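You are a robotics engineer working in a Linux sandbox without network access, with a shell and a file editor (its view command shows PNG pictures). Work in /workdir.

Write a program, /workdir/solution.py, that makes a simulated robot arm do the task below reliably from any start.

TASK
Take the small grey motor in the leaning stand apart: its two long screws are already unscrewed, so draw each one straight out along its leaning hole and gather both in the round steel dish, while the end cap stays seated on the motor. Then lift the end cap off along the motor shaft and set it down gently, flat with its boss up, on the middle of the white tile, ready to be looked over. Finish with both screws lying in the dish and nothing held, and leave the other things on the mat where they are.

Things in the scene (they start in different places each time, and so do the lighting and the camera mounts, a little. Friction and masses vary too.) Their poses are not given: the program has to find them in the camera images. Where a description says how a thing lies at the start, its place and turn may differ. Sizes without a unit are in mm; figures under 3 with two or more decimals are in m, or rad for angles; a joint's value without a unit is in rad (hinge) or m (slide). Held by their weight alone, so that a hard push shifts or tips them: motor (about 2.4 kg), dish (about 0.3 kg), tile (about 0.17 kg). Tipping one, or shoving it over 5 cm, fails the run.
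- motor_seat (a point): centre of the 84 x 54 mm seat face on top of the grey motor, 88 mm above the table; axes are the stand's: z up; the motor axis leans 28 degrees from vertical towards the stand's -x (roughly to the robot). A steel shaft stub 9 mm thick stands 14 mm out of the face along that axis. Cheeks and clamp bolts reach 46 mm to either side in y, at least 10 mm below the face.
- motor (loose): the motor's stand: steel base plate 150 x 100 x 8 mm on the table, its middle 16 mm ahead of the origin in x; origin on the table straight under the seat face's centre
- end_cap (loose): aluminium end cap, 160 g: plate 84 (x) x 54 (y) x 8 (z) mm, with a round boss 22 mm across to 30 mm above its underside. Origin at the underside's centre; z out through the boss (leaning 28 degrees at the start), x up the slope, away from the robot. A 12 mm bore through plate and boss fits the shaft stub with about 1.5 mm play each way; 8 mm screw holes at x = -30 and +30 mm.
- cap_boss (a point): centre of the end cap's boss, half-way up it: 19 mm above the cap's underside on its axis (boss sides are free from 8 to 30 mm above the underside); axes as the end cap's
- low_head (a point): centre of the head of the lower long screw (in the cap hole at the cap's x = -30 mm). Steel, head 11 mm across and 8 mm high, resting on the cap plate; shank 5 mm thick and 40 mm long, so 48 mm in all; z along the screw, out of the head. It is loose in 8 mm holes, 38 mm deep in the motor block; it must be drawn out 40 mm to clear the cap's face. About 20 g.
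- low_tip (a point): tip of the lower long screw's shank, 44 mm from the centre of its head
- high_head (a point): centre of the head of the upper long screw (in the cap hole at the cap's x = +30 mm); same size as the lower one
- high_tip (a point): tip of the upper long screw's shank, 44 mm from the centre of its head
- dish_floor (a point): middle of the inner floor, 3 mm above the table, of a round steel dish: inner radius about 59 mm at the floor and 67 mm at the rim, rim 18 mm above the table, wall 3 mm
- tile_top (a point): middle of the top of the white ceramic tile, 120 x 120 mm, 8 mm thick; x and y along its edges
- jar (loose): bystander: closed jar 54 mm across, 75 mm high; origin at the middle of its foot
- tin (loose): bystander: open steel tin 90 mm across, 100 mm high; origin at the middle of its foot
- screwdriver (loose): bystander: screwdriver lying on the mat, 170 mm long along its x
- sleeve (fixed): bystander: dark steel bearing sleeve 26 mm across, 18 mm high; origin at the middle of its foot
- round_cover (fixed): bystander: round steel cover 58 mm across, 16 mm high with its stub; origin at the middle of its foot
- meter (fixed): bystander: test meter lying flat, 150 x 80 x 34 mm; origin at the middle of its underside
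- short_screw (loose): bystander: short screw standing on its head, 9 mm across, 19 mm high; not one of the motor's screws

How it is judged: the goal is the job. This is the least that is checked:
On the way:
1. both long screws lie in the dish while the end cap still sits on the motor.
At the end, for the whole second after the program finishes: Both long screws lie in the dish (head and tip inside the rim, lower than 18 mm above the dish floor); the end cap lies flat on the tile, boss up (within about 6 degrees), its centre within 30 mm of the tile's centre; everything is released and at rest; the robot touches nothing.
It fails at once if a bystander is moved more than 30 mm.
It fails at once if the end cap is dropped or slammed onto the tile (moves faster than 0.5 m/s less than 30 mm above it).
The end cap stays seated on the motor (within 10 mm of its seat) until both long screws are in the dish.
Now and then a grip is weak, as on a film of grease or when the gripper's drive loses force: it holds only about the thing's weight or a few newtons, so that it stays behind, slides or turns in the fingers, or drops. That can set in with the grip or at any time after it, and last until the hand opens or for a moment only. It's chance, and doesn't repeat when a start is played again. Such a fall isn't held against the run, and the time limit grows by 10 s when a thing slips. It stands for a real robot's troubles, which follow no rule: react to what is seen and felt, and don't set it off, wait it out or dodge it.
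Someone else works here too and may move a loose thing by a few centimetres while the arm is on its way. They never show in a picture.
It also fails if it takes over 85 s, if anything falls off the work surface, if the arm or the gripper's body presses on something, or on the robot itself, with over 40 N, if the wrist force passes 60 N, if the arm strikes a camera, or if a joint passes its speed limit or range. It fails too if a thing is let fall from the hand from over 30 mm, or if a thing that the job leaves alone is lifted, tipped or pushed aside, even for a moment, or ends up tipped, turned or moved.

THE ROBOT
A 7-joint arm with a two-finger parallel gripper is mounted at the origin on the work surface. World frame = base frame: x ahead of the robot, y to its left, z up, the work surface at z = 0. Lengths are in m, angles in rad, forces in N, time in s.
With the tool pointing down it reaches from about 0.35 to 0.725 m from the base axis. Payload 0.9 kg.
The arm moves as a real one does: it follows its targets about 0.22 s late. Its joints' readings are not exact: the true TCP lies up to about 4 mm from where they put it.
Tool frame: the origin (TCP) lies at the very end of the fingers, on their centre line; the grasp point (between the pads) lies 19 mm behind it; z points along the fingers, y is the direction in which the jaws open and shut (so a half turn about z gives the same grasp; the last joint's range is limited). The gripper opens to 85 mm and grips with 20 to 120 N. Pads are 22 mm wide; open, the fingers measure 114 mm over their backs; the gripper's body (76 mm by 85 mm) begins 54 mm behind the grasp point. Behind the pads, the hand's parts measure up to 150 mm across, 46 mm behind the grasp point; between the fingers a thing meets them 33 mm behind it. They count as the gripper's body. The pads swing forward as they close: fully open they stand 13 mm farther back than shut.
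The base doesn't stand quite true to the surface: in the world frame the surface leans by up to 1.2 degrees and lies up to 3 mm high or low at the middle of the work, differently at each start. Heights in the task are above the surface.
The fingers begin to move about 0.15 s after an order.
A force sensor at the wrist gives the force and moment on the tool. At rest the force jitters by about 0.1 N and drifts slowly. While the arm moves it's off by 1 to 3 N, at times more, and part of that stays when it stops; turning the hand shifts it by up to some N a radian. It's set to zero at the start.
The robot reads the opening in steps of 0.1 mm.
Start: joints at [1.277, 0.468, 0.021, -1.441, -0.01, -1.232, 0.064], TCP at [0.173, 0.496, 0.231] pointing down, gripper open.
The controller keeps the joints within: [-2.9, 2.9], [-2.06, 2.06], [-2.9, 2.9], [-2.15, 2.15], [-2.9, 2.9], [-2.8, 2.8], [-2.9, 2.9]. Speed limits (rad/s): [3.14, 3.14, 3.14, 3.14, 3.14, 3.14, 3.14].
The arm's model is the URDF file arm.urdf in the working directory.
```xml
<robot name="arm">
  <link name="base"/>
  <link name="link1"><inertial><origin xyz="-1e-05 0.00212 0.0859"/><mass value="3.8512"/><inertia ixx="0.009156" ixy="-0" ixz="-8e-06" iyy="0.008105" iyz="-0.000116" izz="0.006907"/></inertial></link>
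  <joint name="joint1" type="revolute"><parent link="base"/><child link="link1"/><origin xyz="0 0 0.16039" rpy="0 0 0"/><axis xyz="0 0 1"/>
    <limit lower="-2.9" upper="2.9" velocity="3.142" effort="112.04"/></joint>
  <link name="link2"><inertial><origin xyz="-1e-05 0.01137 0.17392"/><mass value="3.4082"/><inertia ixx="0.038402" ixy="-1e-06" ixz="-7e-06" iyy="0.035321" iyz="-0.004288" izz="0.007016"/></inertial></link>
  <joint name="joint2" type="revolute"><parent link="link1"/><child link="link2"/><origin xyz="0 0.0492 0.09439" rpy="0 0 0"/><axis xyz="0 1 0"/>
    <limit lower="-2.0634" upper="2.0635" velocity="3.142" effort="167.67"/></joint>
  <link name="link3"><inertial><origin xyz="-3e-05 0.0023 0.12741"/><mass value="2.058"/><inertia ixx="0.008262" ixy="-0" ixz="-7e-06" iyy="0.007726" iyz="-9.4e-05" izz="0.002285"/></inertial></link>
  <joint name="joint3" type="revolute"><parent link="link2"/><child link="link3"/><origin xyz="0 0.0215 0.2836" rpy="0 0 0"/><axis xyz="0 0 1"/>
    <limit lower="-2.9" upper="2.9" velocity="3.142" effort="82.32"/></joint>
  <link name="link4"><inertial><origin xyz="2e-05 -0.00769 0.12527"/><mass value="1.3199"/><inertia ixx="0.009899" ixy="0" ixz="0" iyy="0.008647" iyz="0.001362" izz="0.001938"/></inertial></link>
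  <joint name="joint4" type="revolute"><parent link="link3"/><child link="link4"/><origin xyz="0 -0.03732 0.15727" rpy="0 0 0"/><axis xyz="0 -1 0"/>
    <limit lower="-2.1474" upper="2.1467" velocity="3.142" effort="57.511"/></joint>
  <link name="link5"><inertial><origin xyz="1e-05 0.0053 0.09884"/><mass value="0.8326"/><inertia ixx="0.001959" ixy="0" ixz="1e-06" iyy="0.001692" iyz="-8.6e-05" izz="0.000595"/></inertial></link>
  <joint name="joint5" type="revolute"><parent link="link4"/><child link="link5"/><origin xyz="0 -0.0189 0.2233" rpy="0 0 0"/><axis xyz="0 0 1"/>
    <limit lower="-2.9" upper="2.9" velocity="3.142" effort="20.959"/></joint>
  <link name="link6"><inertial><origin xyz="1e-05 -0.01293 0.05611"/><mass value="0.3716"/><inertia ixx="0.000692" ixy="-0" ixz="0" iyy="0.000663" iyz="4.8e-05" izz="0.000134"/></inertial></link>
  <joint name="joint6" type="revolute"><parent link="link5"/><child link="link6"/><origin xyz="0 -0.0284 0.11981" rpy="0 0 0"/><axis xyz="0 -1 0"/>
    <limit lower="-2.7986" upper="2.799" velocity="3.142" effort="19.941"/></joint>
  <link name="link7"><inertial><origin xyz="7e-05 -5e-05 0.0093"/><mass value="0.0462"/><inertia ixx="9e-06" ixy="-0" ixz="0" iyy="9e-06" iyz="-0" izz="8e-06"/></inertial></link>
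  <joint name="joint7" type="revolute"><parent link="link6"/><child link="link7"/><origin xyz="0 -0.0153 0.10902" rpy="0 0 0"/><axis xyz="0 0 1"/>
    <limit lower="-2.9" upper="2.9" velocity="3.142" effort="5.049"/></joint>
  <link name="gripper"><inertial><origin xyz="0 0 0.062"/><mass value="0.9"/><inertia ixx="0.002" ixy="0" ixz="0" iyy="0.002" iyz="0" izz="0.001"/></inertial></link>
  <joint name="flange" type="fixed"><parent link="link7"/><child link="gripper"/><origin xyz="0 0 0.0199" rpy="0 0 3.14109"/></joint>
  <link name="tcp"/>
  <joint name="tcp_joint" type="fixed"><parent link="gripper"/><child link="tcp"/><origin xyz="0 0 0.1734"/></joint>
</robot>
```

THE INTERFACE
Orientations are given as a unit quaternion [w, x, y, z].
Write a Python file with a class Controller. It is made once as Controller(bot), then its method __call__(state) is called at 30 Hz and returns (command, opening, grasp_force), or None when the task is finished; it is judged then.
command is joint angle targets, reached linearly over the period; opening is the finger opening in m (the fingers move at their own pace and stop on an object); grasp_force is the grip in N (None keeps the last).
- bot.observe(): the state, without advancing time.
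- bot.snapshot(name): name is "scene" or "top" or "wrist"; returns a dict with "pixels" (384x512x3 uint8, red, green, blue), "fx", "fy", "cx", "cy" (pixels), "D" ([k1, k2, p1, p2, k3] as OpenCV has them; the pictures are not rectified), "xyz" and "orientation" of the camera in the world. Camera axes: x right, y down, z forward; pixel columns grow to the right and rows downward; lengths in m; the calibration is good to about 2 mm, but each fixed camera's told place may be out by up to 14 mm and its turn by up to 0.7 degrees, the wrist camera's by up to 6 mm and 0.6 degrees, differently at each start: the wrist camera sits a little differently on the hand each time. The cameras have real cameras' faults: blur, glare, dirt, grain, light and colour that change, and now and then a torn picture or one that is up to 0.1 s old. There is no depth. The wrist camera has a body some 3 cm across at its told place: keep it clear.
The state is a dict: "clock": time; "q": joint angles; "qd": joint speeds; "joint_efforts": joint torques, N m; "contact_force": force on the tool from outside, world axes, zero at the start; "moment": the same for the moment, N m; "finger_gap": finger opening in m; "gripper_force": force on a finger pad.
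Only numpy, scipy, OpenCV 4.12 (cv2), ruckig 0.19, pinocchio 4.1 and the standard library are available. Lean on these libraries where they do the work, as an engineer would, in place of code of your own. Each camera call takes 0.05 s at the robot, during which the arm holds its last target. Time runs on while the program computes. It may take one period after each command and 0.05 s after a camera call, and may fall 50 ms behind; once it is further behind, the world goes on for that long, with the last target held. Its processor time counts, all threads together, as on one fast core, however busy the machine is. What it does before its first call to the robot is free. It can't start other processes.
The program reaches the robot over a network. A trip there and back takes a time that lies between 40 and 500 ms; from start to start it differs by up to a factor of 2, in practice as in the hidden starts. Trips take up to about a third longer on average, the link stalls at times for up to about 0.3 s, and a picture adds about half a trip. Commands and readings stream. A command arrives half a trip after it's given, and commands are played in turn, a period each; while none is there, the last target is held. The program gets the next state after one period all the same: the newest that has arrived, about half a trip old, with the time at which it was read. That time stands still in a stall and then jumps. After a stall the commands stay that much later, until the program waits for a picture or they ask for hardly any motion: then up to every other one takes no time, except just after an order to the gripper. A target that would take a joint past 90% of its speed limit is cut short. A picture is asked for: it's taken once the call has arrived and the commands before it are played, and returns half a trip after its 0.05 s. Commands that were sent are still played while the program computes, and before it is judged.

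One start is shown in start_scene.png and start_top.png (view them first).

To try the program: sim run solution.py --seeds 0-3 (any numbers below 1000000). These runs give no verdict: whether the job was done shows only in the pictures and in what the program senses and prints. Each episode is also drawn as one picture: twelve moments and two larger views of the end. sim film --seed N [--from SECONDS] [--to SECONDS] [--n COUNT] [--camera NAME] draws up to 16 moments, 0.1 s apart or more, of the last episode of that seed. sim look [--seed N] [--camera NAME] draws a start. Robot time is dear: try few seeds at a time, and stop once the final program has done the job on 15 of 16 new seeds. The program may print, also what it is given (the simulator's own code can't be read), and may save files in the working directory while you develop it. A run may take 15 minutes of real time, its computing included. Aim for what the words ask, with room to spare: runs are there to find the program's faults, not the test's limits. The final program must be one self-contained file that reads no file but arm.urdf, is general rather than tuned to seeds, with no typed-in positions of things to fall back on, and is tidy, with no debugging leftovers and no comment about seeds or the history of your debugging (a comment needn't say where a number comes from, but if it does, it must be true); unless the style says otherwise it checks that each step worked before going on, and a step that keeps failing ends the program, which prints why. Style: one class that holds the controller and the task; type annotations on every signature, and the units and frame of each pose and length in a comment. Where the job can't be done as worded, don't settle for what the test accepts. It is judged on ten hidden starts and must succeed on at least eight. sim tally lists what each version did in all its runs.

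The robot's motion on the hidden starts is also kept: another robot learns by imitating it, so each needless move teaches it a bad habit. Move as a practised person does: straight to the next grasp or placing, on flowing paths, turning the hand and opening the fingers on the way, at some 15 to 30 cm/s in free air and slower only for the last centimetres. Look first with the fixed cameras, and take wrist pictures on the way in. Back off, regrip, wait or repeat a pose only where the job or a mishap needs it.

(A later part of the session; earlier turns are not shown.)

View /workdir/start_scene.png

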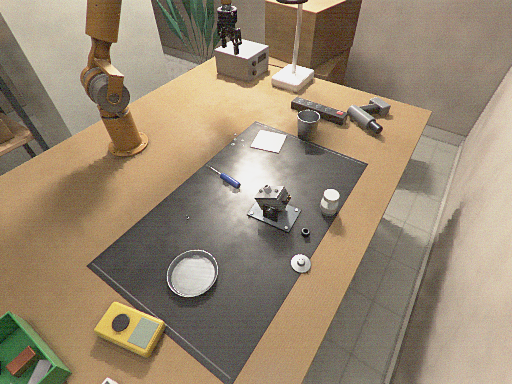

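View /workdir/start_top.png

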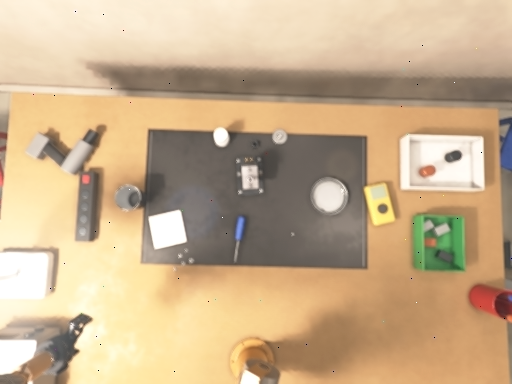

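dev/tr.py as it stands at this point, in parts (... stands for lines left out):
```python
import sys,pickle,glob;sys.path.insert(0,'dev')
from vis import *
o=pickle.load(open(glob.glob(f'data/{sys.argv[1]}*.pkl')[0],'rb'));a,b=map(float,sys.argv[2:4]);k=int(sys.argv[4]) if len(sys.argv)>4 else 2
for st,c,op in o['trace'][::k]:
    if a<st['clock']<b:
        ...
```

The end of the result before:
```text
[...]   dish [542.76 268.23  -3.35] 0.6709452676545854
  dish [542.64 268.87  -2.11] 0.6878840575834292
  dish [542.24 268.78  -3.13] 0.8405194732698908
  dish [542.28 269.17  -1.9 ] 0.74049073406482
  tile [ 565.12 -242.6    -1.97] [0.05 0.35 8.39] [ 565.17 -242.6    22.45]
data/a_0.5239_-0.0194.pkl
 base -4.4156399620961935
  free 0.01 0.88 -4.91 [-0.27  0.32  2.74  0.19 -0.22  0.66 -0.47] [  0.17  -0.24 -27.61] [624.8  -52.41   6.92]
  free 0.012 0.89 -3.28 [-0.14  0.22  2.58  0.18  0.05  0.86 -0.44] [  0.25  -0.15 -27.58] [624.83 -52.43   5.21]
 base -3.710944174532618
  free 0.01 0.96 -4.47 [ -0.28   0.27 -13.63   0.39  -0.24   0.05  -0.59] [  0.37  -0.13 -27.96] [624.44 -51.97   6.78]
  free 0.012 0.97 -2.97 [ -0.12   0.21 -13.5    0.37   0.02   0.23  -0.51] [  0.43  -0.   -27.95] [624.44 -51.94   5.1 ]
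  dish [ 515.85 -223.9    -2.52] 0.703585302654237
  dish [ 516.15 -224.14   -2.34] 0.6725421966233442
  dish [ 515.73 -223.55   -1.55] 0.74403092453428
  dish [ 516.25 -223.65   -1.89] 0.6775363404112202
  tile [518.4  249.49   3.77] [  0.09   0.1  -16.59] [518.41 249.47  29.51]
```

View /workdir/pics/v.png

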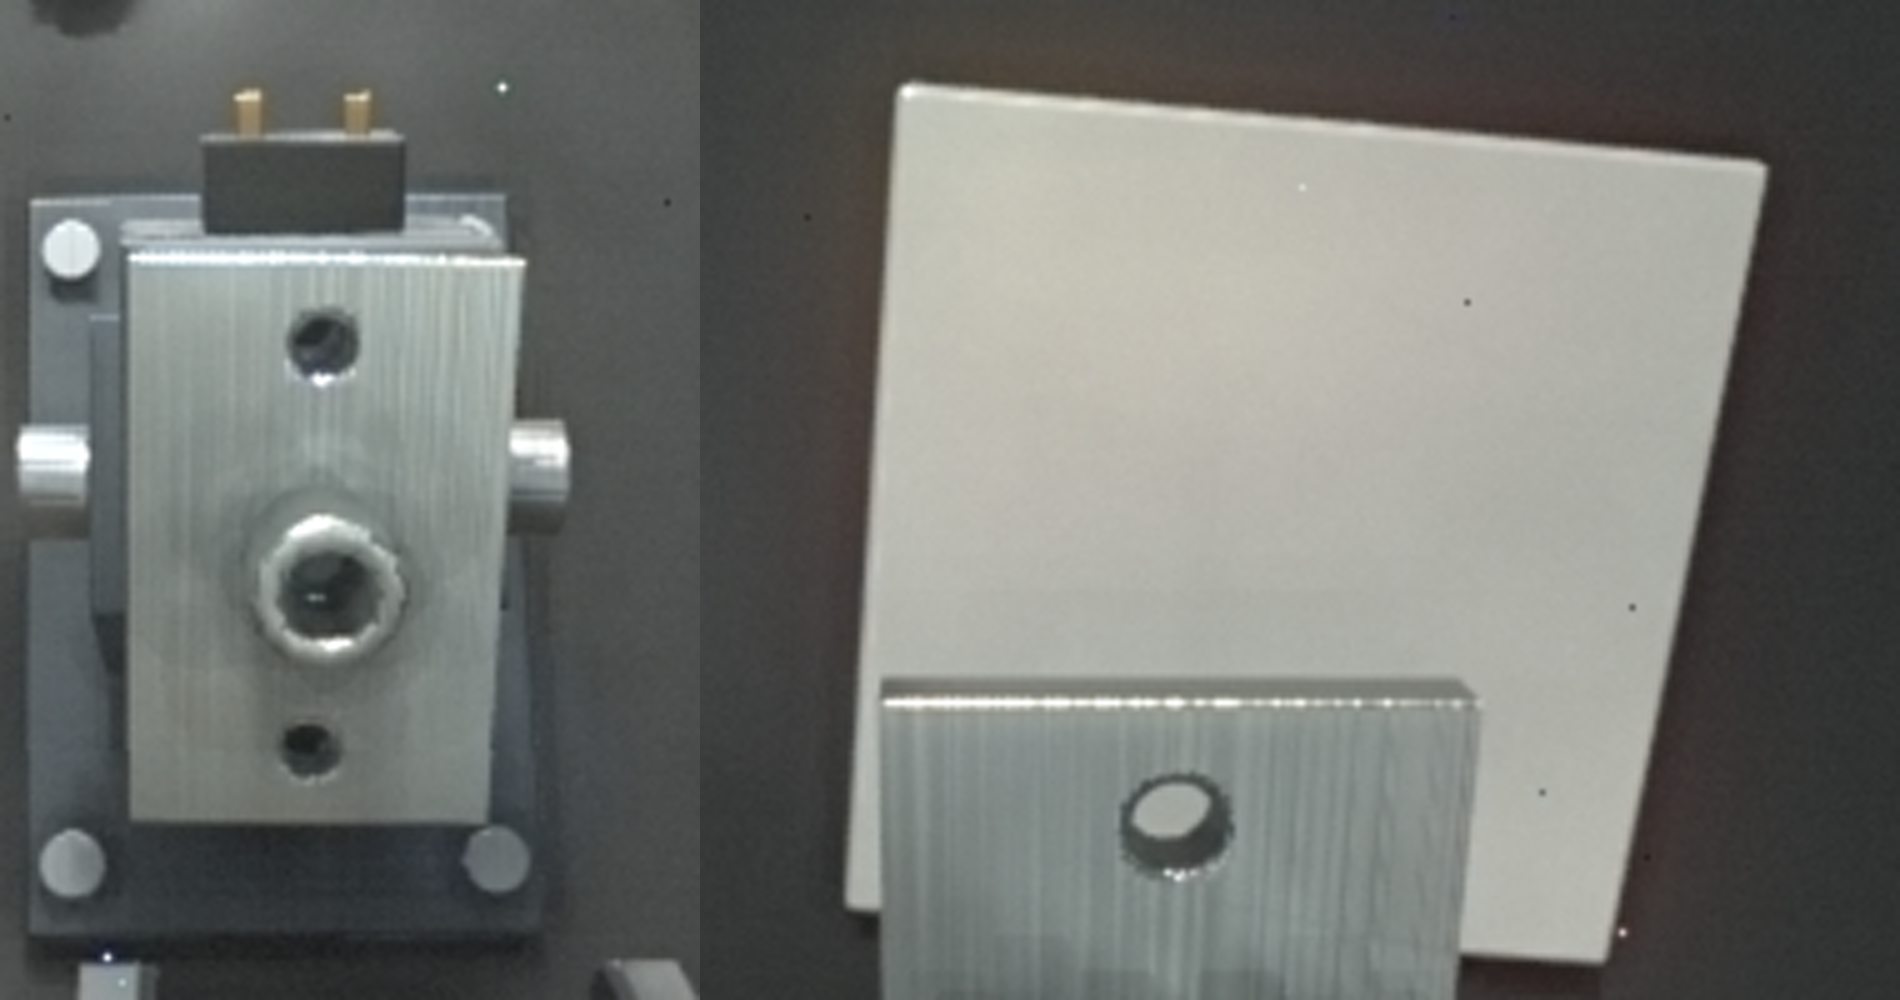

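```bash
cd /workdir; python - <<'E'
import sys,pickle;sys.path.insert(0,'dev')
from vis import *
for f,t,p in[('0.5101',8.6,(.526,-.278,0)),('0.5017',2.2,(.614,.278,0))]:
    o=pickle.load(open(f'data/p2_{f}.pkl','rb'))
    for st,q,_ in o['log']:
        if abs(st['clock']-t)<.07:
            P=fk(st['q']).translation;print(f,st['clock'],P,np.linalg.norm(P-p),np.linalg.norm((P-p)[:2]))
o=pickle.load(open('data/p2_0.5239.pkl','rb'))
s=[s for t,s,_,_ in o['snaps'] if t=='dish'][0]['pixels']
print(s[20,50:85].tolist());print(s[5:25,30].tolist())
cv2.imwrite('pics/v.png',cv2.resize(s[:180,:200,::-1],None,fx=5,fy=5,interpolation=cv2.INTER_NEAREST))
o=pickle.load(open('data/p2_0.5017.pkl','rb'))
s=[s for t,s,_,_ in o['snaps'] if t=='dish'][0]['pixels'];print((s.max(2)<3).sum(),(s.max(2)==0).sum())
E
```

View /workdir/pics/v.png

```text
0.5101 8.5333 [ 0.51 -0.14  0.15] 0.20493611144689713 0.13762651057638345
0.5101 8.5667 [ 0.5  -0.15  0.15] 0.19798352937772187 0.12892875830352646
0.5101 8.6 [ 0.5  -0.16  0.15] 0.19122651307982205 0.1201428837020294
0.5101 8.6333 [ 0.5  -0.17  0.15] 0.18501834482776353 0.11117009901145844
0.5101 8.6583 [ 0.5  -0.18  0.15] 0.18071612020910535 0.10448213851090549
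0.5017 2.1333 [0.4  0.32 0.21] 0.2991788406171002 0.21411440065976667
0.5017 2.175 [0.41 0.32 0.21] 0.29103975245219266 0.20362187570055026
0.5017 2.2083 [0.42 0.31 0.21] 0.28469677115651926 0.19531394385187253
0.5017 2.2417 [0.43 0.31 0.21] 0.27848821915823974 0.1872006105105608
0.5017 2.2667 [0.43 0.3  0.21] 0.27393040192611745 0.18128434536688828
[[0, 1, 2], [0, 0, 2], [0, 0, 1], [0, 0, 1], [0, 0, 1], [0, 0, 0], [0, 0, 0], [0, 0, 0], [0, 0, 0], [0, 0, 0], [0, 0, 0], [0, 0, 0], [0, 0, 0], [0, 0, 0], [0, 0, 0], [0, 0, 0], [0, 0, 0], [0, 0, 0], [0, 0, 0], [0, 0, 1], [0, 0, 2], [0, 1, 4], [0, 0, 6], [0, 0, 1], [0, 0, 0], [255, 255, 255], [255, 255, 255], [141, 138, 143], [141, 135, 137], [146, 137, 137], [142, 132, 129], [143, 133, 128], [144, 134, 128], [137, 127, 120], [148, 139, 132]]
[[0, 0, 0], [0, 0, 0], [0, 0, 0], [255, 255, 255], [251, 255, 255], [242, 255, 255], [248, 255, 255], [166, 187, 224], [0, 13, 49], [0, 0, 25], [0, 0, 24], [0, 0, 16], [0, 0, 9], [0, 0, 4], [0, 0, 2], [0, 0, 1], [0, 0, 0], [0, 0, 0], [0, 0, 0], [0, 0, 0]]
102 23
```

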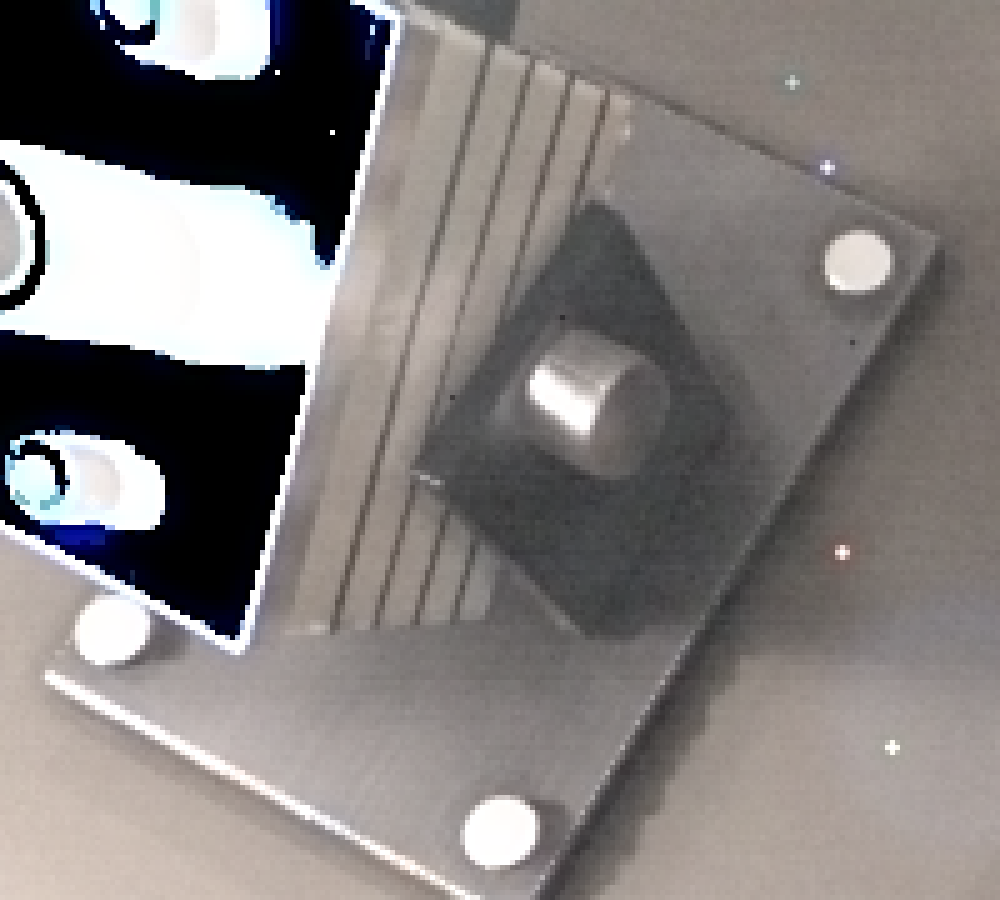

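```bash
cd /workdir; cp solution.py dev/v0.py; python - <<'E'
s=open('solution.py').read()
head=s[:s.index('def agreement(')]
head=head.replace('''def pad_reach(''','''def grown(edges: Array, margin: float) -> Array:
    """A flat edge model with its outlines pushed outwards by `margin` (m)."""
    result = edges.copy()
    result[:, :2] += margin * edges[:, [4, 3]] * (1, -1)
    return result


def pad_reach(''')
head=head.replace('''def rectangle(length: float, width: float, z: float, step: float) -> Array:
    """Edge points of a bright rectangle centred on the z axis (m)."""''','''def rectangle(length: float, width: float, z: float, side: int, step: float) -> Array:
    """Edge points of a rectangle centred on the z axis (m); side +1 is brighter inside."""''').replace("(x, y, z)], 1, step)","(x, y, z)], side, step)")
head=head.replace('''def heading(pose: pin.SE3) -> float:
    """Direction of the pose's x axis seen from above (rad, world)."""
    return float(np.arctan2(pose.rotation[1, 0], pose.rotation[0, 0]))
''','''def heading(pose: pin.SE3) -> float:
    """Direction of the pose's x axis seen from above (rad, world)."""
    return float(np.arctan2(pose.rotation[1, 0], pose.rotation[0, 0]))


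def outward(point: Array) -> pin.SE3:
    """Upright frame at a point (m, world), its x axis pointing away from the robot's base."""
    return frame(point, (0, 0, np.arctan2(point[1], point[0])))


def apart(a: Array, b: Array) -> float:
    """Distance (m) between two points (m, world) seen from above."""
    return float(np.linalg.norm((a - b)[:2]))
''')
body='''def agreement(view: View, edges: Array) -> float:
    """How well a placed edge model lies on the picture's edges, give or take 2 pixels."""
    return peak(match(view, edges, 2, 1), 1)[0]


# ------------------------------------------------------------------- the things' shapes

LEAN = np.radians(28)  # of the motor's axis
SEAT = frame((0, 0, 0.088), (0, -LEAN, 0))  # the seated cap, in the stand's frame
HOLES = {"lower": -0.030, "upper": 0.030}  # m, cap frame: x of the screws
PLATE = 0.008  # m, cap frame: z of the plate's top
HEAD, BOSS = 0.011, 0.022  # m, across
DISH_FLOOR, TILE_TOP, BASE_TOP = 0.003, 0.008, 0.008  # m above the table

# Edge models (m). Tile, dish and stand have their origin on the table, the cap on its underside.
TILE = rectangle(0.12, 0.12, TILE_TOP, 1, 0.006)
DISH = np.vstack([ring((0, 0, 0.018), 0.070, 1, 48), ring((0, 0, DISH_FLOOR), 0.057, 1, 32)])
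CAP_RIM = rectangle(0.084, 0.054, PLATE, 1, 0.005)
BORE = ring((0, 0, 0.030), 0.006, -1, 16)
CAP = np.vstack([CAP_RIM, BORE])
LOOSE_CAP = np.vstack([rectangle(0.084, 0.054, PLATE, 0, 0.005), BORE,
                       ring((0, 0, 0.030), BOSS / 2, 0, 16),
                       *(ring((x, 0, PLATE), 0.004, 0, 12) for x in HOLES.values())])
SOCKET = ring((0, 0, 0.016), 0.0024, -1, 16)  # of a screw seated at the cap's origin
BOLTS = np.vstack([ring((0.016 + x, y, 0.014), 0.006, 1, 16)
                   for x in (-0.06, 0.06) for y in (-0.04, 0.04)])
MOTOR = np.vstack([placed(CAP, SEAT), BOLTS])
# A lying screw has its origin on the ground under its middle, and x towards its tip.
LYING_HEAD = stroke([(x, y, HEAD / 2) for x, y in (
    (-0.016, 0.0025), (-0.016, 0.0055), (-0.024, 0.0055),
    (-0.024, -0.0055), (-0.016, -0.0055), (-0.016, -0.0025))], 0, 0.0016)
LYING_SHANK = stroke([(-0.015, -0.0025, 0.005), (0.024, -0.0025, 0.0025),
                      (0.024, 0.0025, 0.0025), (-0.015, 0.0025, 0.005)], 0, 0.0028)
LYING_SCREW = np.vstack([LYING_HEAD, LYING_SHANK])

# Solids: the cap's plate (cap frame); the motor's block, boss and cheeks (stand frame).
CAP_BOX = (frame((0, 0, PLATE / 2)), np.array([0.044, 0.029, 0.005]))
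MOTOR_BOXES = [(SEAT * frame((0, 0, -0.02)), np.array([0.043, 0.028, 0.026])),
               (SEAT * frame((0, 0, 0.019)), np.array([0.011, 0.011, 0.011])),
               (frame((0.025, 0, 0.04)), np.array([0.035, 0.046, 0.04]))]
# The hand as spheres: x, y, z, radius (m, tool frame).
HAND = np.array([(0, 0.012, -0.012, 0.011), (0, -0.012, -0.012, 0.011),
                 (0, 0.02, -0.035, 0.016), (0, -0.02, -0.035, 0.016),
                 (0, 0.048, -0.068, 0.022), (0, -0.048, -0.068, 0.022),
                 (0, 0, -0.105, 0.05), (0, 0, -0.16, 0.05), (0.087, -0.022, -0.143, 0.028)])

# For the first look: edges, brightness from above, its height (m), and the yaws to try (degrees).
CELL = 0.004  # m, grid of the brightness patterns
X, Y = np.mgrid[-21:22, -21:22] * CELL  # m, frame of the thing
LOOKS = {
    "tile": (TILE, np.maximum(abs(X), abs(Y)) < 0.06, 0.008, range(-45, 45, 9)),
    "dish": (DISH, np.interp(np.hypot(X, Y), [0.052, 0.058, 0.068, 0.072], [1, 0.5, 0.4, 0]),
             0.01, [0]),
    "motor": (MOTOR, ((abs(X + 0.004) < 0.038) & (abs(Y) < 0.027))
              + 1.5 * (np.hypot(abs(X - 0.015) - 0.056, abs(Y) - 0.037) < 0.007),
              0.08, range(-45, 46, 5))}


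def lying_screws(view: View, centre: Array, radius: float) -> list[pin.SE3]:
    """Poses of the long screws that lie about level with `centre`, within `radius` (m, world)."""
    scale = view["K"][0, 0] / view["pose"].actInv(centre)[2]  # pixels per m
    stride = 2 if scale > 1700 else 1
    yaws = np.radians(range(0, 360, 8))
    maps = np.array([match(view, placed(LYING_SCREW, frame(centre, (0, 0, yaw))),
                           int(radius * scale), stride) for yaw in yaws])
    scores, screws = maps.max(axis=0), []
    for _ in range(6):
        score, shift = peak(scores, stride)
        if score < 0.2:
            break
        column, row = (shift // stride + len(scores) // 2).tolist()
        cv2.circle(scores, (column, row), int(0.009 * scale / stride), -1.0, -1)
        rough = frame(on_level(view, project(view, centre) + shift, centre[2]),
                      (0, 0, yaws[maps[:, row, column].argmax()]))
        x, quality = fit(view, lambda x: placed(LYING_SCREW, moved(rough, x[:3], (0, 0, x[3]))),
                         [0.002, 0.002, 0.0002, 0.05])
        screw = moved(rough, x[:3], (0, 0, x[3]))
        parts = [agreement(view, placed(part, screw)) for part in (LYING_HEAD, LYING_SHANK)]
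        view.setdefault("dbg", []).append((score, quality, *parts, screw))
        if (quality > 0.5 and min(parts) > 0.35 and apart(screw.translation, centre) < radius
                and all(apart(screw.translation, other.translation) > 0.006 for other in screws)):
            screws.append(screw)
    return screws


def loose_cap(view: View, centre: Array, reach: int) -> pin.SE3 | None:
    """Pose of a cap lying boss up within `reach` pixels of `centre` (m, world), if any."""
    guesses = [frame(centre, (0, 0, yaw)) for yaw in np.radians(range(0, 180, 8))]
    rough = search(view, LOOSE_CAP, guesses, reach, 2)[0][1]
    guesses = [moved(rough, (0, 0, z), (0, 0, yaw)) for z in (-0.004, 0.004, 0.012)
               for yaw in (-0.06, 0, 0.06)]
    rough = search(view, LOOSE_CAP, guesses, 8, 2)[0][1]
    x, quality = fit(view, lambda x: placed(LOOSE_CAP, moved(rough, x[:3], x[3:])),
                     [0.005, 0.005, 0.005, 0.05, 0.05, 0.05])
    cap = moved(rough, x[:3], x[3:])
    view["dbg"] = (quality, agreement(view, placed(BORE, cap)))
    return cap if quality > 0.5 and agreement(view, placed(BORE, cap)) > 0.4 else None


# ------------------------------------------------------------------------------ motion

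PERIOD = 1 / 30  # s
FAST, NEAR, SLOW, CREEP = 0.28, 0.16, 0.05, 0.007  # m/s: from free air down to feeling for contact
ACCELERATION, JERK = 1.0, 6.0  # m/s^2, m/s^3
TURN_RADIUS = 0.22  # m; a turn of the hand is timed like an arc of this radius
GRIP = 25.0  # N
TRIES = 4  # of any one step
FACING = frame(rpy=(np.pi, 0, 0))  # the tool pointing down a thing's z axis, jaws along its y
SHOULDER = np.array([0, 0, 0.255])  # m, world
WRIST = np.array([0, 0, -0.302])  # m, tool frame
FOLDED, FOLD_EASE = 0.392, 0.01  # m: least shoulder-to-wrist distance, and its easing zone


'''
mid=s[s.index('def progress('):s.index('class Controller')]
mid=mid.replace('''def unfolded(pose: pin.SE3, least: float = FOLDED) -> pin.SE3:''','''def unfolded(pose: pin.SE3, least: float = FOLDED + FOLD_EASE) -> pin.SE3:''')
mid+='''def viewpoint(hand: pin.SE3, target: Array, ahead: float, distance: float) -> pin.SE3:
    """TCP pose turned like `hand` that has `target` (m, world) at tool-frame x and z (m)."""
    return pin.SE3(hand.rotation, target - hand.rotation @ (ahead, 0, distance))


'''
cls='''class Controller:
    """The arm's controller and the task, which is a generator stepped once per period."""

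    def __init__(self, bot: Any) -> None:
        cv2.setNumThreads(1)
        self.arm = pin.buildModelFromUrdf("arm.urdf")
        self.arm_data = self.arm.createData()
        self.tcp = self.arm.getFrameId("tcp")
        self.bot = bot
        self.state = bot.observe()
        self.joints = np.array(self.state["q"])  # rad, as last commanded
        self.pose = self._forward(self.joints)  # TCP, as last commanded
        self.opening = 0.085  # m, as last commanded
        self.way_out: list[Leg] = []  # retreat that leads into the next journey
        self.held_gap = 0.0  # m: finger gap when the held thing was gripped; 0 with an empty hand
        self.lost_at: Array | None = None  # m, world: where the thing in work went astray
        self.mount = frame()  # the true wrist camera, in the frame of the told one
        self.things: dict[str, pin.SE3] = {}  # tile, dish and motor stand, as last seen
        self.cap = frame()  # the end cap, as last seen
        self.task = self._run()

    def __call__(self, state: dict[str, Any]) -> tuple[Array, float, float] | None:
        self.state = state
        try:
            next(self.task)
        except StopIteration:
            return None
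        except RuntimeError as reason:
            print(f"Stopped: {reason}.")
            return None
        return self.joints, self.opening, GRIP

    # ------------------------------------------------------------------------- the task

    def _run(self) -> Steps[None]:
        self._survey()
        self._calibrate()
        for count, name in enumerate(HOLES, 1):
            yield from self._gather_screw(name, count)
        yield from self._remove_cap()
        print("Done: both screws lie in the dish and the cap lies on the tile.")

    def _gather_screw(self, name: str, count: int) -> Steps[None]:
        """Bring one screw into the dish, which must then hold `count` of them."""
        self.lost_at, side = None, 0.015 if count == 1 else -0.015  # m, across the dish
        for attempt in range(TRIES):
            self.opening, head = 0.026, None
            if self.lost_at is None or apart(self.lost_at, self.cap.translation) < 0.08:
                view = yield from self._visit("motor", self._over_motor)
                head = self._seated_screw(view, HOLES[name])
                if head is None and self.lost_at is None:
                    continue
            if head is not None:
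                plan = yield from self._draw_screw(head, side, 0.0022 - 0.0005 * attempt)
            else:
                screw = yield from self._hunt(lambda view: self._stray_screw(view, count))
                if apart(screw.translation, self.things["dish"].translation) < 0.05:
                    return
                plan = yield from self._pick_up_screw(screw, side)
            if plan and (yield from self._lay_screw(plan)):
                return
        raise RuntimeError(f"couldn't get the {name} screw into the dish")

    def _draw_screw(self, head: Array, side: float, clear: float) -> Steps[Plan | None]:
        """Grip a seated screw, the pads `clear` (m) above the cap; `head` is (m) in the cap frame.

        Sets the draw as the way out, and returns the plan for laying the screw in the dish.
        """
        grasp = self._grasp_on_cap(np.array([*head[:2], PLATE + clear]))
        tip = grasp.actInv(self.cap * (head - (0, 0, 0.044)))  # m, tool frame
        if not (yield from self._grip(grasp, HEAD)):
            return None
        axis = self.cap.rotation[:, 2]
        length = 0.085 - 0.5 * head[0]  # m; brings either tip above the boss
        self.way_out = [(moved(self.pose, 0.008 * axis), SLOW, 0.005),
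                        (moved(self.pose, length * axis), NEAR, length - 0.047)]

        def plan() -> list[Leg]:
            """Trail the tip along the floor, so that the screw swings nearly flat in the pads."""
            dish = outward(self.things["dish"].translation)
            hand = unfolded(dish * frame((-0.03, side, 0.04), (0, -LEAN, 0)) * FACING)
            begin = dish * np.array([0.017, side, DISH_FLOOR + 0.007 - (hand.rotation @ tip)[2]])
            end = dish * np.array([-0.02, side, DISH_FLOOR + 0.021])
            return [(pin.SE3(hand.rotation, begin), NEAR, 0.008),
                    (pin.SE3(hand.rotation, end), 1.2 * SLOW, 0)]
        return plan

    def _pick_up_screw(self, screw: pin.SE3, side: float) -> Steps[Plan | None]:
        """Grip a dropped screw by its head; returns the plan for laying it in the dish."""
        def grasps() -> list[pin.SE3]:
            """From either end, upright or leaning with a corner of the pads on the head."""
            return [screw * frame((-0.02, 0, 0.0015 + 0.011 * abs(np.sin(lean))), (0, 0, turn))
                    * frame((-0.008 * np.sign(lean), 0, 0), (0, lean, 0)) * FACING
                    for turn in (0, np.pi) for lean in np.radians([0, -20, 20, -35, 35])]

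        self.opening = 0.022
        above = self._handiest(grasps()) * frame((0, 0, -0.09))
        yield from self._move([(self._raised(above), FAST, 0.03), (above, NEAR, 0)])
        view = yield from self._look(0.005)
        again = lying_screws(view, self._ground(screw.translation), 0.025)
        screw = again[0] if again else screw
        grasp = self._handiest(grasps())
        if not (yield from self._grip(grasp, HEAD, 0.005)):
            return None
        held = self.pose.actInv(screw)  # tool frame
        self.way_out = self._lift_clear()

        def plan() -> list[Leg]:
            """Lower it level, to just above any screw that lies there already."""
            spot = outward(self.things["dish"].translation) * np.array([0, side, DISH_FLOOR + 0.011])
            lay = self._handiest([frame(spot, (0, 0, yaw)) * held.inverse()
                                  for yaw in np.radians(range(0, 360, 10))])
            return [(moved(lay, (0, 0, 0.02)), NEAR, 0.012), (lay, SLOW, 0)]
        return plan

    def _lay_screw(self, plan: Plan) -> Steps[bool]:
        """Carry the held screw to the dish and lay it down. True if it is seen lying there."""
        def over_dish() -> pin.SE3:
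            return viewpoint(plan()[-1][0], self.things["dish"].translation, 0, 0.135)

        if (yield from self._visit("dish", over_dish)) is None:
            return False
        yield from self._move(plan(), self._pushed(12))
        yield from self._release(0.026)
        self.way_out = [(moved(self.pose, (0, 0, 0.12)), FAST, 0.085)]
        self.lost_at = self.things["dish"].translation
        spot = self._ground(self.pose * np.array([0.01, 0, 0.015]))
        return any(apart(screw.translation, self.lost_at) < 0.05
                   for screw in lying_screws(self._picture("wrist"), spot, 0.022))

    def _remove_cap(self) -> Steps[None]:
        """Lift the cap off and set it on the middle of the tile."""
        self.lost_at = None
        for _ in range(TRIES):
            self.opening, seated = 0.038, False
            if self.lost_at is None:
                yield from self._visit("motor", self._over_motor)
                seated = True
            elif apart(self.lost_at, self.things["motor"].translation) < 0.06:
                yield from self._travel(self._over_motor())
                seated = self._find_motor((yield from self._look(0.008)))
            if seated:
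                grasp = self._grasp_on_cap(np.array([0, 0, PLATE + 0.004]))
            else:
                self.cap = yield from self._hunt(self._stray_cap)
                if self._cap_is_home():
                    return
                grasp = yield from self._approach_stray_cap()
            if not (yield from self._grip(grasp, BOSS)):
                continue
            axis = self.cap.rotation[:, 2]
            self.way_out = [(moved(self.pose, 0.008 * axis), SLOW, 0.005),
                            (moved(self.pose, 0.065 * axis), NEAR, 0.04)
                            ] if seated else self._lift_clear()
            if (yield from self._set_cap_down(self.pose.actInv(self.cap))):
                return
        raise RuntimeError("couldn't get the cap onto the tile")

    def _approach_stray_cap(self) -> Steps[pin.SE3]:
        """Have a closer look at a dropped cap; returns the TCP pose that grips its boss."""
        def grasp() -> pin.SE3:
            return self._handiest([self.cap * frame((0, 0, PLATE + 0.005), (0, 0, yaw)) * FACING
                                   for yaw in np.radians(range(0, 360, 15))])

        self.opening = 0.042
        above = grasp() * frame((-0.02, 0, -0.1))
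        yield from self._move([(self._raised(above), FAST, 0.03), (above, NEAR, 0)])
        again = loose_cap((yield from self._look(0.005)), self.cap.translation, 40)
        self.cap = self.cap if again is None else again
        return grasp()

    def _set_cap_down(self, held: pin.SE3) -> Steps[bool]:
        """Carry the cap (`held`: its pose in the tool frame) to the tile. True if it lies well."""
        yaw = heading(self.cap)

        def rest() -> pin.SE3:
            """TCP pose with the cap flat on the middle of the tile."""
            top = self.things["tile"] * np.array([0, 0, TILE_TOP])
            return frame(top, (0, 0, yaw)) * held.inverse()

        view = yield from self._visit("tile", lambda: rest() * frame((-0.03, 0, -0.095)), held)
        if view is None:
            return False
        held = self._held_cap(view, held)
        if (yield from self._set_down(rest())):
            yield from self._release(0.045)
            yield from self._move([(moved(self.pose, (0, 0, 0.08)), NEAR, 0)])
            tile = self.things["tile"] * np.array([0, 0, TILE_TOP])
            cap = loose_cap((yield from self._look(0.008)), tile, 50)
            if cap is not None:
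                self.cap = cap
                if self._cap_is_home():
                    return True
        self.held_gap, self.lost_at = 0.0, self.things["tile"].translation
        return False

    def _set_down(self, rest: pin.SE3) -> Steps[bool]:
        """Lower the held cap towards a TCP pose until the tile carries it. False if it is lost."""
        bumped = self._pushed(6)
        legs = [(moved(rest, (0, 0, 0.022)), NEAR, 0.012), (moved(rest, (0, 0, 0.005)), SLOW, 0)]
        yield from self._move(legs, lambda: bumped() or self._lost())
        if not self._lost() and not bumped():
            yield from self._feel_down(0.016)
        return not self._lost()

    def _cap_is_home(self) -> bool:
        return (apart(self.cap.translation, self.things["tile"].translation) < 0.015
                and self.cap.rotation[2, 2] > np.cos(np.radians(6)))

    # ------------------------------------------------------------ going and gripping

    def _travel(self, goal: pin.SE3) -> Steps[None]:
        """Leave by the way out and flow on to a TCP pose; brake if the held thing is lost."""
        legs, self.way_out = [*self.way_out, (goal, FAST, 0)], []
        yield from self._move(legs, self._lost)

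    def _visit(self, name: str, place: Callable[[], pin.SE3],
               load: pin.SE3 | None = None) -> Steps[View | None]:
        """Go to the TCP pose `place()` and find a thing there. None if the held thing is lost.

        `load` is the held cap in the tool frame. A failed look is repeated from a little aside.
        """
        for aside in ((0, 0, 0), (0, 0, 0), (-0.02, 0.03, -0.03), (-0.02, -0.03, -0.03)):
            yield from self._travel(place() * frame(aside))
            if not self._lost():
                view = yield from self._look(0.008 if name == "motor" else 0.016)
            if self._lost():
                print("The grip has slipped.")
                self.held_gap, self.way_out = 0.0, []
                return None
            if load is not None:
                view["hand"].append((view["tool"] * load * CAP_BOX[0], CAP_BOX[1]))
            if self._find_motor(view) if name == "motor" else self._find_flat(view, name):
                return view
        raise RuntimeError(f"the wrist camera doesn't show the {name}")

    def _hunt(self, find: Callable[[View], pin.SE3 | None]) -> Steps[pin.SE3]:
        """Look down where a thing was lost, then around, until `find` returns its pose."""
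        stand = self.things["motor"]
        spots = [stand * np.array(at) for at in ((-0.12, 0, 0), (0, 0.12, 0), (0, -0.12, 0))]
        spots += [self.things[name].translation for name in ("dish", "tile")]
        self.opening = 0.06
        for spot in [self.lost_at, *sorted(spots, key=lambda at: apart(at, self.lost_at))[:4]]:
            hand = outward(spot) * frame(rpy=(0, -0.2, 0)) * FACING
            goal = viewpoint(hand, spot * (1, 1, 0), 0.01, 0.17)
            if not self.way_out and self.pose.translation[2] < 0.15:
                self.way_out = [(self._raised(self.pose), NEAR, 0.03)]
            yield from self._travel(goal)
            found = find((yield from self._look(0.003)))
            if found is not None:
                self.lost_at = found.translation
                return found
        raise RuntimeError("what fell is not to be seen lying where it can be gripped")

    def _over_motor(self) -> pin.SE3:
        """TCP pose on the way in along the motor's axis, with the whole stand in view."""
        return self.things["motor"] * SEAT * frame((-0.02, 0, 0.105)) * FACING

    def _grasp_on_cap(self, point: Array) -> pin.SE3:
        """TCP pose at a point (m, cap frame), along the motor's axis as far as the elbow allows."""
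        along = self.cap * frame(point) * FACING
        hand = unfolded(along * frame((0, 0, -0.07)))
        corner = 0.011 * np.sin(angle(hand, along))  # m by which a tipped pad's corner dips
        return pin.SE3(hand.rotation, self.cap * (point + (0, 0, corner)))

    @staticmethod
    def _raised(pose: pin.SE3) -> pin.SE3:
        """The TCP pose, raised if need be to pass over everything on the mat."""
        return moved(pose, (0, 0, max(0.165 - pose.translation[2], 0)))

    def _lift_clear(self) -> list[Leg]:
        """A way out from the mat: back along the fingers, then up above the motor."""
        back = self.pose * frame((0, 0, -0.07))
        return [(back, NEAR, 0.03), (self._raised(back), FAST, 0.03)]

    def _ground(self, point: Array) -> Array:
        """The place (m, world) under a point where a small thing comes to lie."""
        local = {name: pose.actInv(point)[:2] for name, pose in self.things.items()}
        if np.linalg.norm(local["dish"]) < 0.06:
            name, rise = "dish", DISH_FLOOR
        elif abs(local["tile"]).max() < 0.06:
            name, rise = "tile", TILE_TOP
        else:
            name, rise = "motor", BASE_TOP * (abs(local["motor"] - (0.016, 0)) < (0.075, 0.05)).all()
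        return np.array([*point[:2], self.things[name].translation[2] + rise])

    def _handiest(self, poses: Sequence[pin.SE3]) -> pin.SE3:
        """Of TCP poses, one clear of the motor and in reach, with little leaning and turning."""
        def clearance(pose: pin.SE3) -> float:
            centres = HAND[:, :3] @ pose.rotation.T + pose.translation
            gaps = []
            for box, half in MOTOR_BOXES:
                box = self.things["motor"] * box
                beyond = abs((centres - box.translation) @ box.rotation) - half
                gaps.append(np.linalg.norm(beyond.clip(0), axis=1) - HAND[:, 3])
            return float(np.min(gaps))

        def cost(pose: pin.SE3) -> float:
            askew = angle(pose, outward(pose.translation) * FACING)
            room = min(clearance(pose * frame((0, 0, -back))) for back in (0, 0.03, 0.06))
            return (askew + 100 * (askew > 2.5) + 3 * np.arccos(np.clip(-pose.rotation[2, 2], -1, 1))
                    + 30 * angle(pose, unfolded(pose)) + 500 * max(0.012 - room, 0))

        best = min(poses, key=cost)
        if clearance(best) < 0:
            raise RuntimeError("what fell lies too close to the motor to be gripped")
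        return best

    def _grip(self, grasp: pin.SE3, width: float, doubt: float = 0.0) -> Steps[bool]:
        """Move in to a TCP pose and close on something `width` (m) across.

        With `doubt` (m) about the ground's height, feel for it first. Backs out on failure.
        """
        blocked = self._pushed(7)
        yield from self._move([(grasp * frame((0, 0, -0.03)), NEAR, 0.018),
                               (moved(grasp, (0, 0, doubt)), SLOW, 0)], blocked)
        touching = blocked() or (doubt > 0 and (yield from self._feel_down(2.5 * doubt)))
        here = self._forward(self.state["q"])
        if touching:
            yield from self._move([(here * frame((0, 0, -0.002)), SLOW, 0)])
        opening = self.opening
        if not touching or np.linalg.norm(here.translation - grasp.translation) < 0.005 + doubt:
            for _ in range(2):
                self.opening = 0.0
                firm = yield from self._wait(1.2, lambda: self.state["gripper_force"] > 0.7 * GRIP)
                gap = self.state["finger_gap"]
                if firm and abs(gap - width) < 0.004:
                    self.held_gap = gap
                    return True
                yield from self._release(opening)
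                if firm:
                    break
        print("The grip missed.")
        self.way_out = [(self.pose * frame((0, 0, -0.05)), NEAR, 0.02)]
        return False

    def _release(self, opening: float) -> Steps[None]:
        """Open to `opening` (m), and wait until the fingers have let go."""
        gap = min(self.state["finger_gap"] + 0.003, opening - 0.002)
        self.opening, self.held_gap = opening, 0.0
        if not (yield from self._wait(2.0, lambda: self.state["finger_gap"] > gap)):
            raise RuntimeError("the fingers don't open")

    def _feel_down(self, depth: float) -> Steps[bool]:
        """Creep down by `depth` (m) at most. True if the hand or its load meets something."""
        readings = []

        def met() -> bool:
            readings.append(self.state["contact_force"][2])
            return readings[-1] > np.median(readings) + 3.5 or self._lost()

        return not (yield from self._move([(moved(self.pose, (0, 0, -depth)), CREEP, 0)], met, 1))

    def _pushed(self, limit: float) -> Callable[[], bool]:
        """A test of whether the wrist force has changed by `limit` (N) from what it is now."""
        start = np.array(self.state["contact_force"])
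        return lambda: bool(np.linalg.norm(self.state["contact_force"] - start) > limit)

    def _lost(self) -> bool:
        """Whether the fingers have closed past the held thing; notes where that first showed."""
        gone = self.state["finger_gap"] < self.held_gap - 0.004
        if self.held_gap and not gone:
            self.lost_at = self._forward(self.state["q"]).translation
        return gone

    # -------------------------------------------------------------------------- looking

'''
pic=s[s.index('    def _picture('):s.index('    def _look(')]
pic=pic.replace('range(4):\n            view = self._picture','range(TRIES):\n            view = self._picture').replace('range(4):\n            top','range(TRIES):\n            top').replace('{"tile", "dish", "motor"} <= self.things.keys()','len(self.things) == len(LOOKS)')
look='''    def _look(self, lag: float) -> Steps[View]:
        """A wrist picture, once the TCP is reported within `lag` (m) of its target."""
        goal = self.pose.translation
        yield from self._wait(
            1.0, lambda: np.linalg.norm(self._forward(self.state["q"]).translation - goal) < lag)
        return self._picture("wrist")

    def _find_motor(self, view: View) -> bool:
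        """Update the poses of the stand and the seated cap from a wrist picture.

        Glare swells bright outlines, so each outline's size is fitted too, and the distance
        comes from the spacing of the base plate's bolts.
        """
        guesses = [moved(self.things["motor"], (x, y, 0), (0, 0, yaw)) for x in (-0.035, 0, 0.035)
                   for y in (-0.035, 0, 0.035) for yaw in (-0.13, 0, 0.13)]
        rough = search(view, placed(CAP, SEAT), guesses, 32, 2)[0][1]
        guesses = [moved(rough, (0, 0, z), (0, 0, yaw)) for z in (-0.005, 0, 0.005)
                   for yaw in np.arange(-0.12, 0.13, 0.03)]
        rough = search(view, MOTOR, guesses, 6, 2)[0][1]

        def poses(x: Array) -> tuple[pin.SE3, pin.SE3]:
            seat = moved(rough * SEAT, x[:3], x[3:6])
            return seat * SEAT.inverse(), seat * frame((x[6], x[7], 0), (0, 0, x[8]))

        def model(x: Array) -> Array:
            stand, cap = poses(x)
            return np.vstack([placed(grown(BOLTS, x[9]), stand),
                              placed(np.vstack([grown(CAP_RIM, x[10]), grown(BORE, x[11])]), cap)])

        block, half = MOTOR_BOXES[0]
        x, quality = fit(view, model, [0.01] * 5 + [0.05, 0.0007, 0.0007, 0.02] + [0.001] * 3,
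                         [(rough * block, half)])
        self.q_ = quality
        found = quality > 0.6 and agreement(view, placed(BORE, poses(x)[1])) > 0.4
        if found:
            self.things["motor"], self.cap = poses(x)
        return found

    def _find_flat(self, view: View, name: str) -> bool:
        """Update the pose of the dish or the tile from a wrist picture."""
        edges, last = LOOKS[name][0], self.things[name]
        yaws = np.arange(-0.3, 0.31, 0.075) if name == "tile" else [0]
        rough = search(view, edges, [moved(last, (0, 0, 0), (0, 0, a)) for a in yaws], 100, 2)[0][1]
        guesses = [moved(rough, (0, 0, z), (0, 0, a / 3)) for z in (-0.006, 0, 0.006) for a in yaws]
        rough = search(view, edges, guesses, 10, 2)[0][1]
        x, quality = fit(view, lambda x: placed(edges, moved(rough, x[:3], x[3:])),
                         [0.01, 0.01, 0.008, 0.008, 0.008, 0.05 if name == "tile" else 0.001])
        self.q_ = quality
        if quality > 0.45:
            self.things[name] = moved(rough, x[:3], x[3:])
        return quality > 0.45

    def _seated_screw(self, view: View, x: float) -> Array | None:
        """Centre (m, cap frame) of the head of the screw at cap-frame `x` (m), if it is there."""
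        score, spot = search(view, SOCKET, [self.cap * frame((x, 0, 0))], 3, 1)[0]
        near = self.cap.actInv(spot.translation) * (1, 1, 0)
        shift, quality = fit(view, lambda p: placed(SOCKET, self.cap * frame(near + (*p, 0))),
                             [0.001, 0.001])
        hole = agreement(view, placed(ring((x, 0, PLATE), 0.004, -1, 16), self.cap))
        self.q_ = (score, quality, hole)
        return near + (*shift, PLATE + 0.004) if quality > 0.6 and score > hole else None

    def _held_cap(self, view: View, held: pin.SE3) -> pin.SE3:
        """The cap's pose in the tool frame: `held`, unless it has slid or swung in the pads."""
        view = {**view, "hand": view["hand"][:-1]}
        pivot = held * np.array([0, 0, 0.021])  # m, tool frame: middle of the pads' contact

        def slipped(x: Sequence[float]) -> pin.SE3:
            return (frame(pivot + (x[0], x[1], x[2]), (0, x[3], x[4])) * frame(-pivot) * held)

        def refine(start: Array) -> tuple[Array, float]:
            x, quality = fit(view, lambda x: placed(LOOSE_CAP, view["tool"] * slipped(start + x)),
                             [0.002, 0.001, 0.003, 0.05, 0.02])
            return start + x, quality

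        x, quality = refine(np.zeros(5))
        if quality < 0.6:
            starts = [np.array([0, 0, slide, swing, 0]) for slide in (0, 0.004, 0.008, 0.012, 0.016)
                      for swing in np.radians(range(-36, 37, 4))]
            starts.sort(key=lambda s: -peak(match(
                view, placed(LOOSE_CAP, view["tool"] * slipped(s)), 6, 2), 2)[0])
            x, quality = max([(x, quality), *map(refine, starts[:3])], key=lambda item: item[1])
        self.q_ = (quality, x)
        has_slipped = quality > 0.5 and (x[2] > 0.003 or abs(x[3]) > np.radians(4))
        return slipped(x) if has_slipped else held

    def _stray_screw(self, view: View, count: int) -> pin.SE3 | None:
        """A screw in the dish if `count` lie there, or else one lying outside it, if any shows."""
        dish = self.things["dish"].translation
        if in_sight(view, dish[None])[0] and self._find_flat(view, "dish"):
            dish = self.things["dish"].translation
        centre = on_level(view, view["K"][:2, 2], self.things["motor"].translation[2] + 0.002)
        screws = lying_screws(view, centre, 0.22)
        inside = [screw for screw in screws if apart(screw.translation, dish) < 0.05]
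        outside = [screw for screw in screws if apart(screw.translation, dish) > 0.07]
        if len(inside) >= count:
            return inside[0]
        if outside:
            return moved(outside[0], self._ground(outside[0].translation) - outside[0].translation)
        return None

    def _stray_cap(self, view: View) -> pin.SE3 | None:
        """The cap, if the picture shows it lying boss up."""
        return loose_cap(view, on_level(view, view["K"][:2, 2], self.things["motor"].translation[2]),
                         200)

'''
arm=s[s.index('    # -------------------------------------------------------------------------- the arm'):s.index('    def _lag(')]
arm=arm.replace('unfolded(pose), self.joints','unfolded(pose, FOLDED), self.joints').replace('W5','1').replace('W4','30').replace('GAIN','6')
arm=arm.replace('"""Aim the joints at a nearby TCP pose, easing the two roll joints towards zero."""','"""Aim the joints at a nearby TCP pose. The spare freedom unrolls and unfolds the arm."""')
arm=arm.replace('''    def _move(self, legs: Sequence[Leg], stop: Callable[[], bool] = lambda: False) -> Steps[bool]:
        """Run straight legs that overlap into one flowing path. False if `stop` cut it short."""''','''    def _move(self, legs: Sequence[Leg], stop: Callable[[], bool] = lambda: False,
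              brake: float = 0.2) -> Steps[bool]:
        """Run straight legs that overlap into one flowing path. False if `stop` cut it short.

        Once stopping, it sheds the share `brake` of its pace each period.
        """''').replace('rate -= 0.25','rate = max(rate - brake, 0)')
head=head.replace("type Steps","Plan = Callable[[], list[Leg]]  # legs into the dish, from where the dish was last seen\ntype Steps")
open('solution.py','w').write(head+body+mid+cls+pic+look+arm.rstrip()+'\n')
E
cat > dev/t_det.py <<'E'
import sys,time;sys.path[:0]=['.','dev']
from t_depth import *
for f in sorted(glob.glob(f'data/{sys.argv[1]}*.pkl')):
  o=pickle.load(open(f,'rb'));print(f)
  for tag,i,P,gap in o['notes']:
    if tag=='plate':
      c,v=load(o,i);t=time.process_time();c._find_motor(v);print(' plate err %.2f'%((c.cap.actInv(P)[2]-.008)*1e3),round(c.q_,2),round(time.process_time()-t,3))
  for i in(3,6,9):
      c,v=load(o,i);c._find_motor(v)
      for x in(-.03,.03):
          h=c._seated_screw(v,x);print('  seat',i,x,None if h is None else h*1e3,np.array(c.q_))
  held=c._grasp_on_cap(np.array([0,0,.011])).actInv(c.cap)
  c,v=load(o,10);v['hand'].append(0);c._held_cap(v,held);print('  held',c.q_[0],c.q_[1][:3]*1e3,np.degrees(c.q_[1][3:]))
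  for i in(5,8):
      c,v=load(o,i);t=time.process_time();r=lying_screws(v,c._ground(pin.SE3(o['snaps'][i]['cmd'])*np.array([.01,0,.015])),.022);print('  rel',len(r),np.array([d[:4] for d in v['dbg']]).ravel(),round(time.process_time()-t,3))
  for i in(3,4,6,7,9,10):
      c,v=load(o,i);t=time.process_time();r=c._stray_screw(v,1);print('  hunt',i,r is not None,np.array([d[:4] for d in v.get('dbg',[])]).ravel(),round(time.process_time()-t,3))
      r=c._stray_cap(v);print('     cap',r is not None,np.array(v['dbg']))
E
OMP_NUM_THREADS=1 python dev/t_det.py a_
```

```text
data/a_0.5168_0.0093.pkl
 plate err -1.16 0.96 0.115
 plate err -1.18 0.93 0.114
  seat 3 -0.03 [-30.15  -0.13  12.  ] [0.99 0.99 0.22]
  seat 3 0.03 [29.49 -0.11 12.  ] [0.99 1.   0.41]
  seat 6 -0.03 [-30.26  -0.83  12.  ] [0.98 0.99 0.21]
  seat 6 0.03 None [0.79 0.57 0.96]
  seat 9 -0.03 None [0.81 0.44 0.98]
  seat 9 0.03 None [0.75 0.43 0.97]
  held 0.698247546952243 [ 1.03 -1.27  1.16] [-0.86  0.05]
  rel 1 [0.52 0.6  0.34 0.74 0.52 0.59 0.52 0.74 0.43 0.53 0.12 0.8  0.39 0.45 0.28 0.64 0.31 0.44 0.08 0.61 0.3  0.33 0.21 0.46] 0.107
  rel 2 [0.61 0.61 0.47 0.82 0.49 0.63 0.35 0.78 0.42 0.45 0.09 0.87 0.36 0.42 0.3  0.62 0.32 0.74 0.49 0.51 0.32 0.46 0.32 0.4 ] 0.106
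  hunt 3 True [0.65 0.   0.54 0.74 0.62 0.   0.29 0.74 0.6  0.49 0.38 0.8  0.59 0.79 0.52 0.61 0.57 0.76 0.4  0.7  0.57 0.57 0.21 0.85] 1.47
     cap False [0.45 0.87]
  hunt 4 True [0.58 0.   0.4  0.79 0.56 0.31 0.63 0.52 0.55 0.42 0.39 0.73 0.54 0.7  0.2  0.65 0.53 0.68 0.5  0.58 0.5  0.38 0.18 0.75] 1.865
     cap False [0.26 0.72]
  hunt 6 True [ 0.63  0.    0.54  0.76  0.6   0.64  0.5   0.73  0.59  0.   -0.03  0.72  0.59  0.76  0.44  0.89  0.57  0.51  0.27  0.81  0.56  0.    0.5   0.55] 1.437
     cap False [0.49 0.9 ]
  hunt 7 True [0.62 0.69 0.37 0.83 0.6  0.56 0.48 0.74 0.57 0.   0.33 0.75 0.56 0.   0.29 0.62 0.51 0.7  0.13 0.69 0.51 0.44 0.46 0.47] 1.906
     cap False [0.32 0.65]
  hunt 9 True [0.6  0.   0.32 0.69 0.6  0.43 0.28 0.86 0.6  0.62 0.44 0.76 0.6  0.   0.51 0.69 0.59 0.59 0.42 0.88 0.57 0.75 0.51 0.72] 1.434
     cap True [0.53 0.91]
  hunt 10 False [0.56 0.72 0.25 0.92 0.53 0.48 0.01 0.87 0.52 0.62 0.15 0.82 0.51 0.35 0.   0.61 0.51 0.74 0.31 0.75 0.5  0.   0.18 0.58] 2.267
     cap False [0.39 0.51]
data/a_0.5239_-0.0194.pkl
 plate err -1.15 0.84 0.109
 plate err -1.38 0.98 0.109
  seat 3 -0.03 [-30.35  -0.82  12.  ] [0.98 1.   0.1 ]
  seat 3 0.03 [29.6  -1.12 12.  ] [0.99 1.   0.29]
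  seat 6 -0.03 [-30.06  -1.48  12.  ] [0.99 1.   0.32]
  seat 6 0.03 None [0.93 0.44 0.98]
  seat 9 -0.03 None [0.71 0.5  0.98]
  seat 9 0.03 None [0.87 0.5  0.99]
  held 0.6408105051782914 [0.   0.25 3.2 ] [-0.35  0.04]
  rel 1 [0.49 0.69 0.71 0.62 0.37 0.49 0.33 0.52 0.32 0.36 0.06 0.62 0.29 0.31 0.19 0.43 0.28 0.28 0.25 0.4  0.26 0.38 0.01 0.59] 0.104
  rel 3 [0.52 0.63 0.63 0.78 0.36 0.51 0.55 0.5  0.36 0.52 0.22 0.65 0.36 0.57 0.4  0.71 0.31 0.34 0.26 0.46 0.31 0.39 0.22 0.48] 0.103
  hunt 3 True [0.61 0.72 0.44 0.81 0.61 0.6  0.52 0.89 0.57 0.   0.21 0.81 0.56 0.77 0.26 0.76 0.54 0.   0.17 0.7  0.54 0.38 0.33 0.8 ] 1.471
     cap False [0.31 0.95]
  hunt 4 False [0.56 0.63 0.3  0.82 0.55 0.66 0.15 0.76 0.55 0.32 0.16 0.69 0.54 0.51 0.28 0.72 0.54 0.44 0.24 0.66 0.53 0.57 0.2  0.67] 1.768
     cap False [0.31 0.21]
  hunt 6 True [0.68 0.73 0.56 0.77 0.62 0.75 0.37 0.83 0.58 0.7  0.39 0.7  0.57 0.6  0.44 0.82 0.56 0.   0.1  0.83 0.54 0.62 0.37 0.81] 1.446
     cap False [0.36 0.29]
  hunt 7 False [0.54 0.   0.52 0.59 0.53 0.6  0.18 0.8  0.53 0.68 0.2  0.9  0.52 0.   0.37 0.62 0.51 0.41 0.18 0.71 0.5  0.36 0.33 0.37] 1.911
     cap False [0.   0.21]
  hunt 9 True [0.68 0.75 0.56 0.81 0.64 0.76 0.32 0.85 0.6  0.49 0.3  0.9  0.57 0.66 0.24 0.73 0.56 0.   0.07 0.78 0.56 0.6  0.27 0.77] 1.436
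     cap False [0.3  0.92]
  hunt 10 False [0.6  0.31 0.21 0.48 0.54 0.21 0.1  0.84 0.53 0.38 0.31 0.65 0.53 0.   0.07 0.6  0.53 0.26 0.18 0.56 0.53 0.3  0.1  0.71] 2.239
     cap False [0.37 0.82]
```

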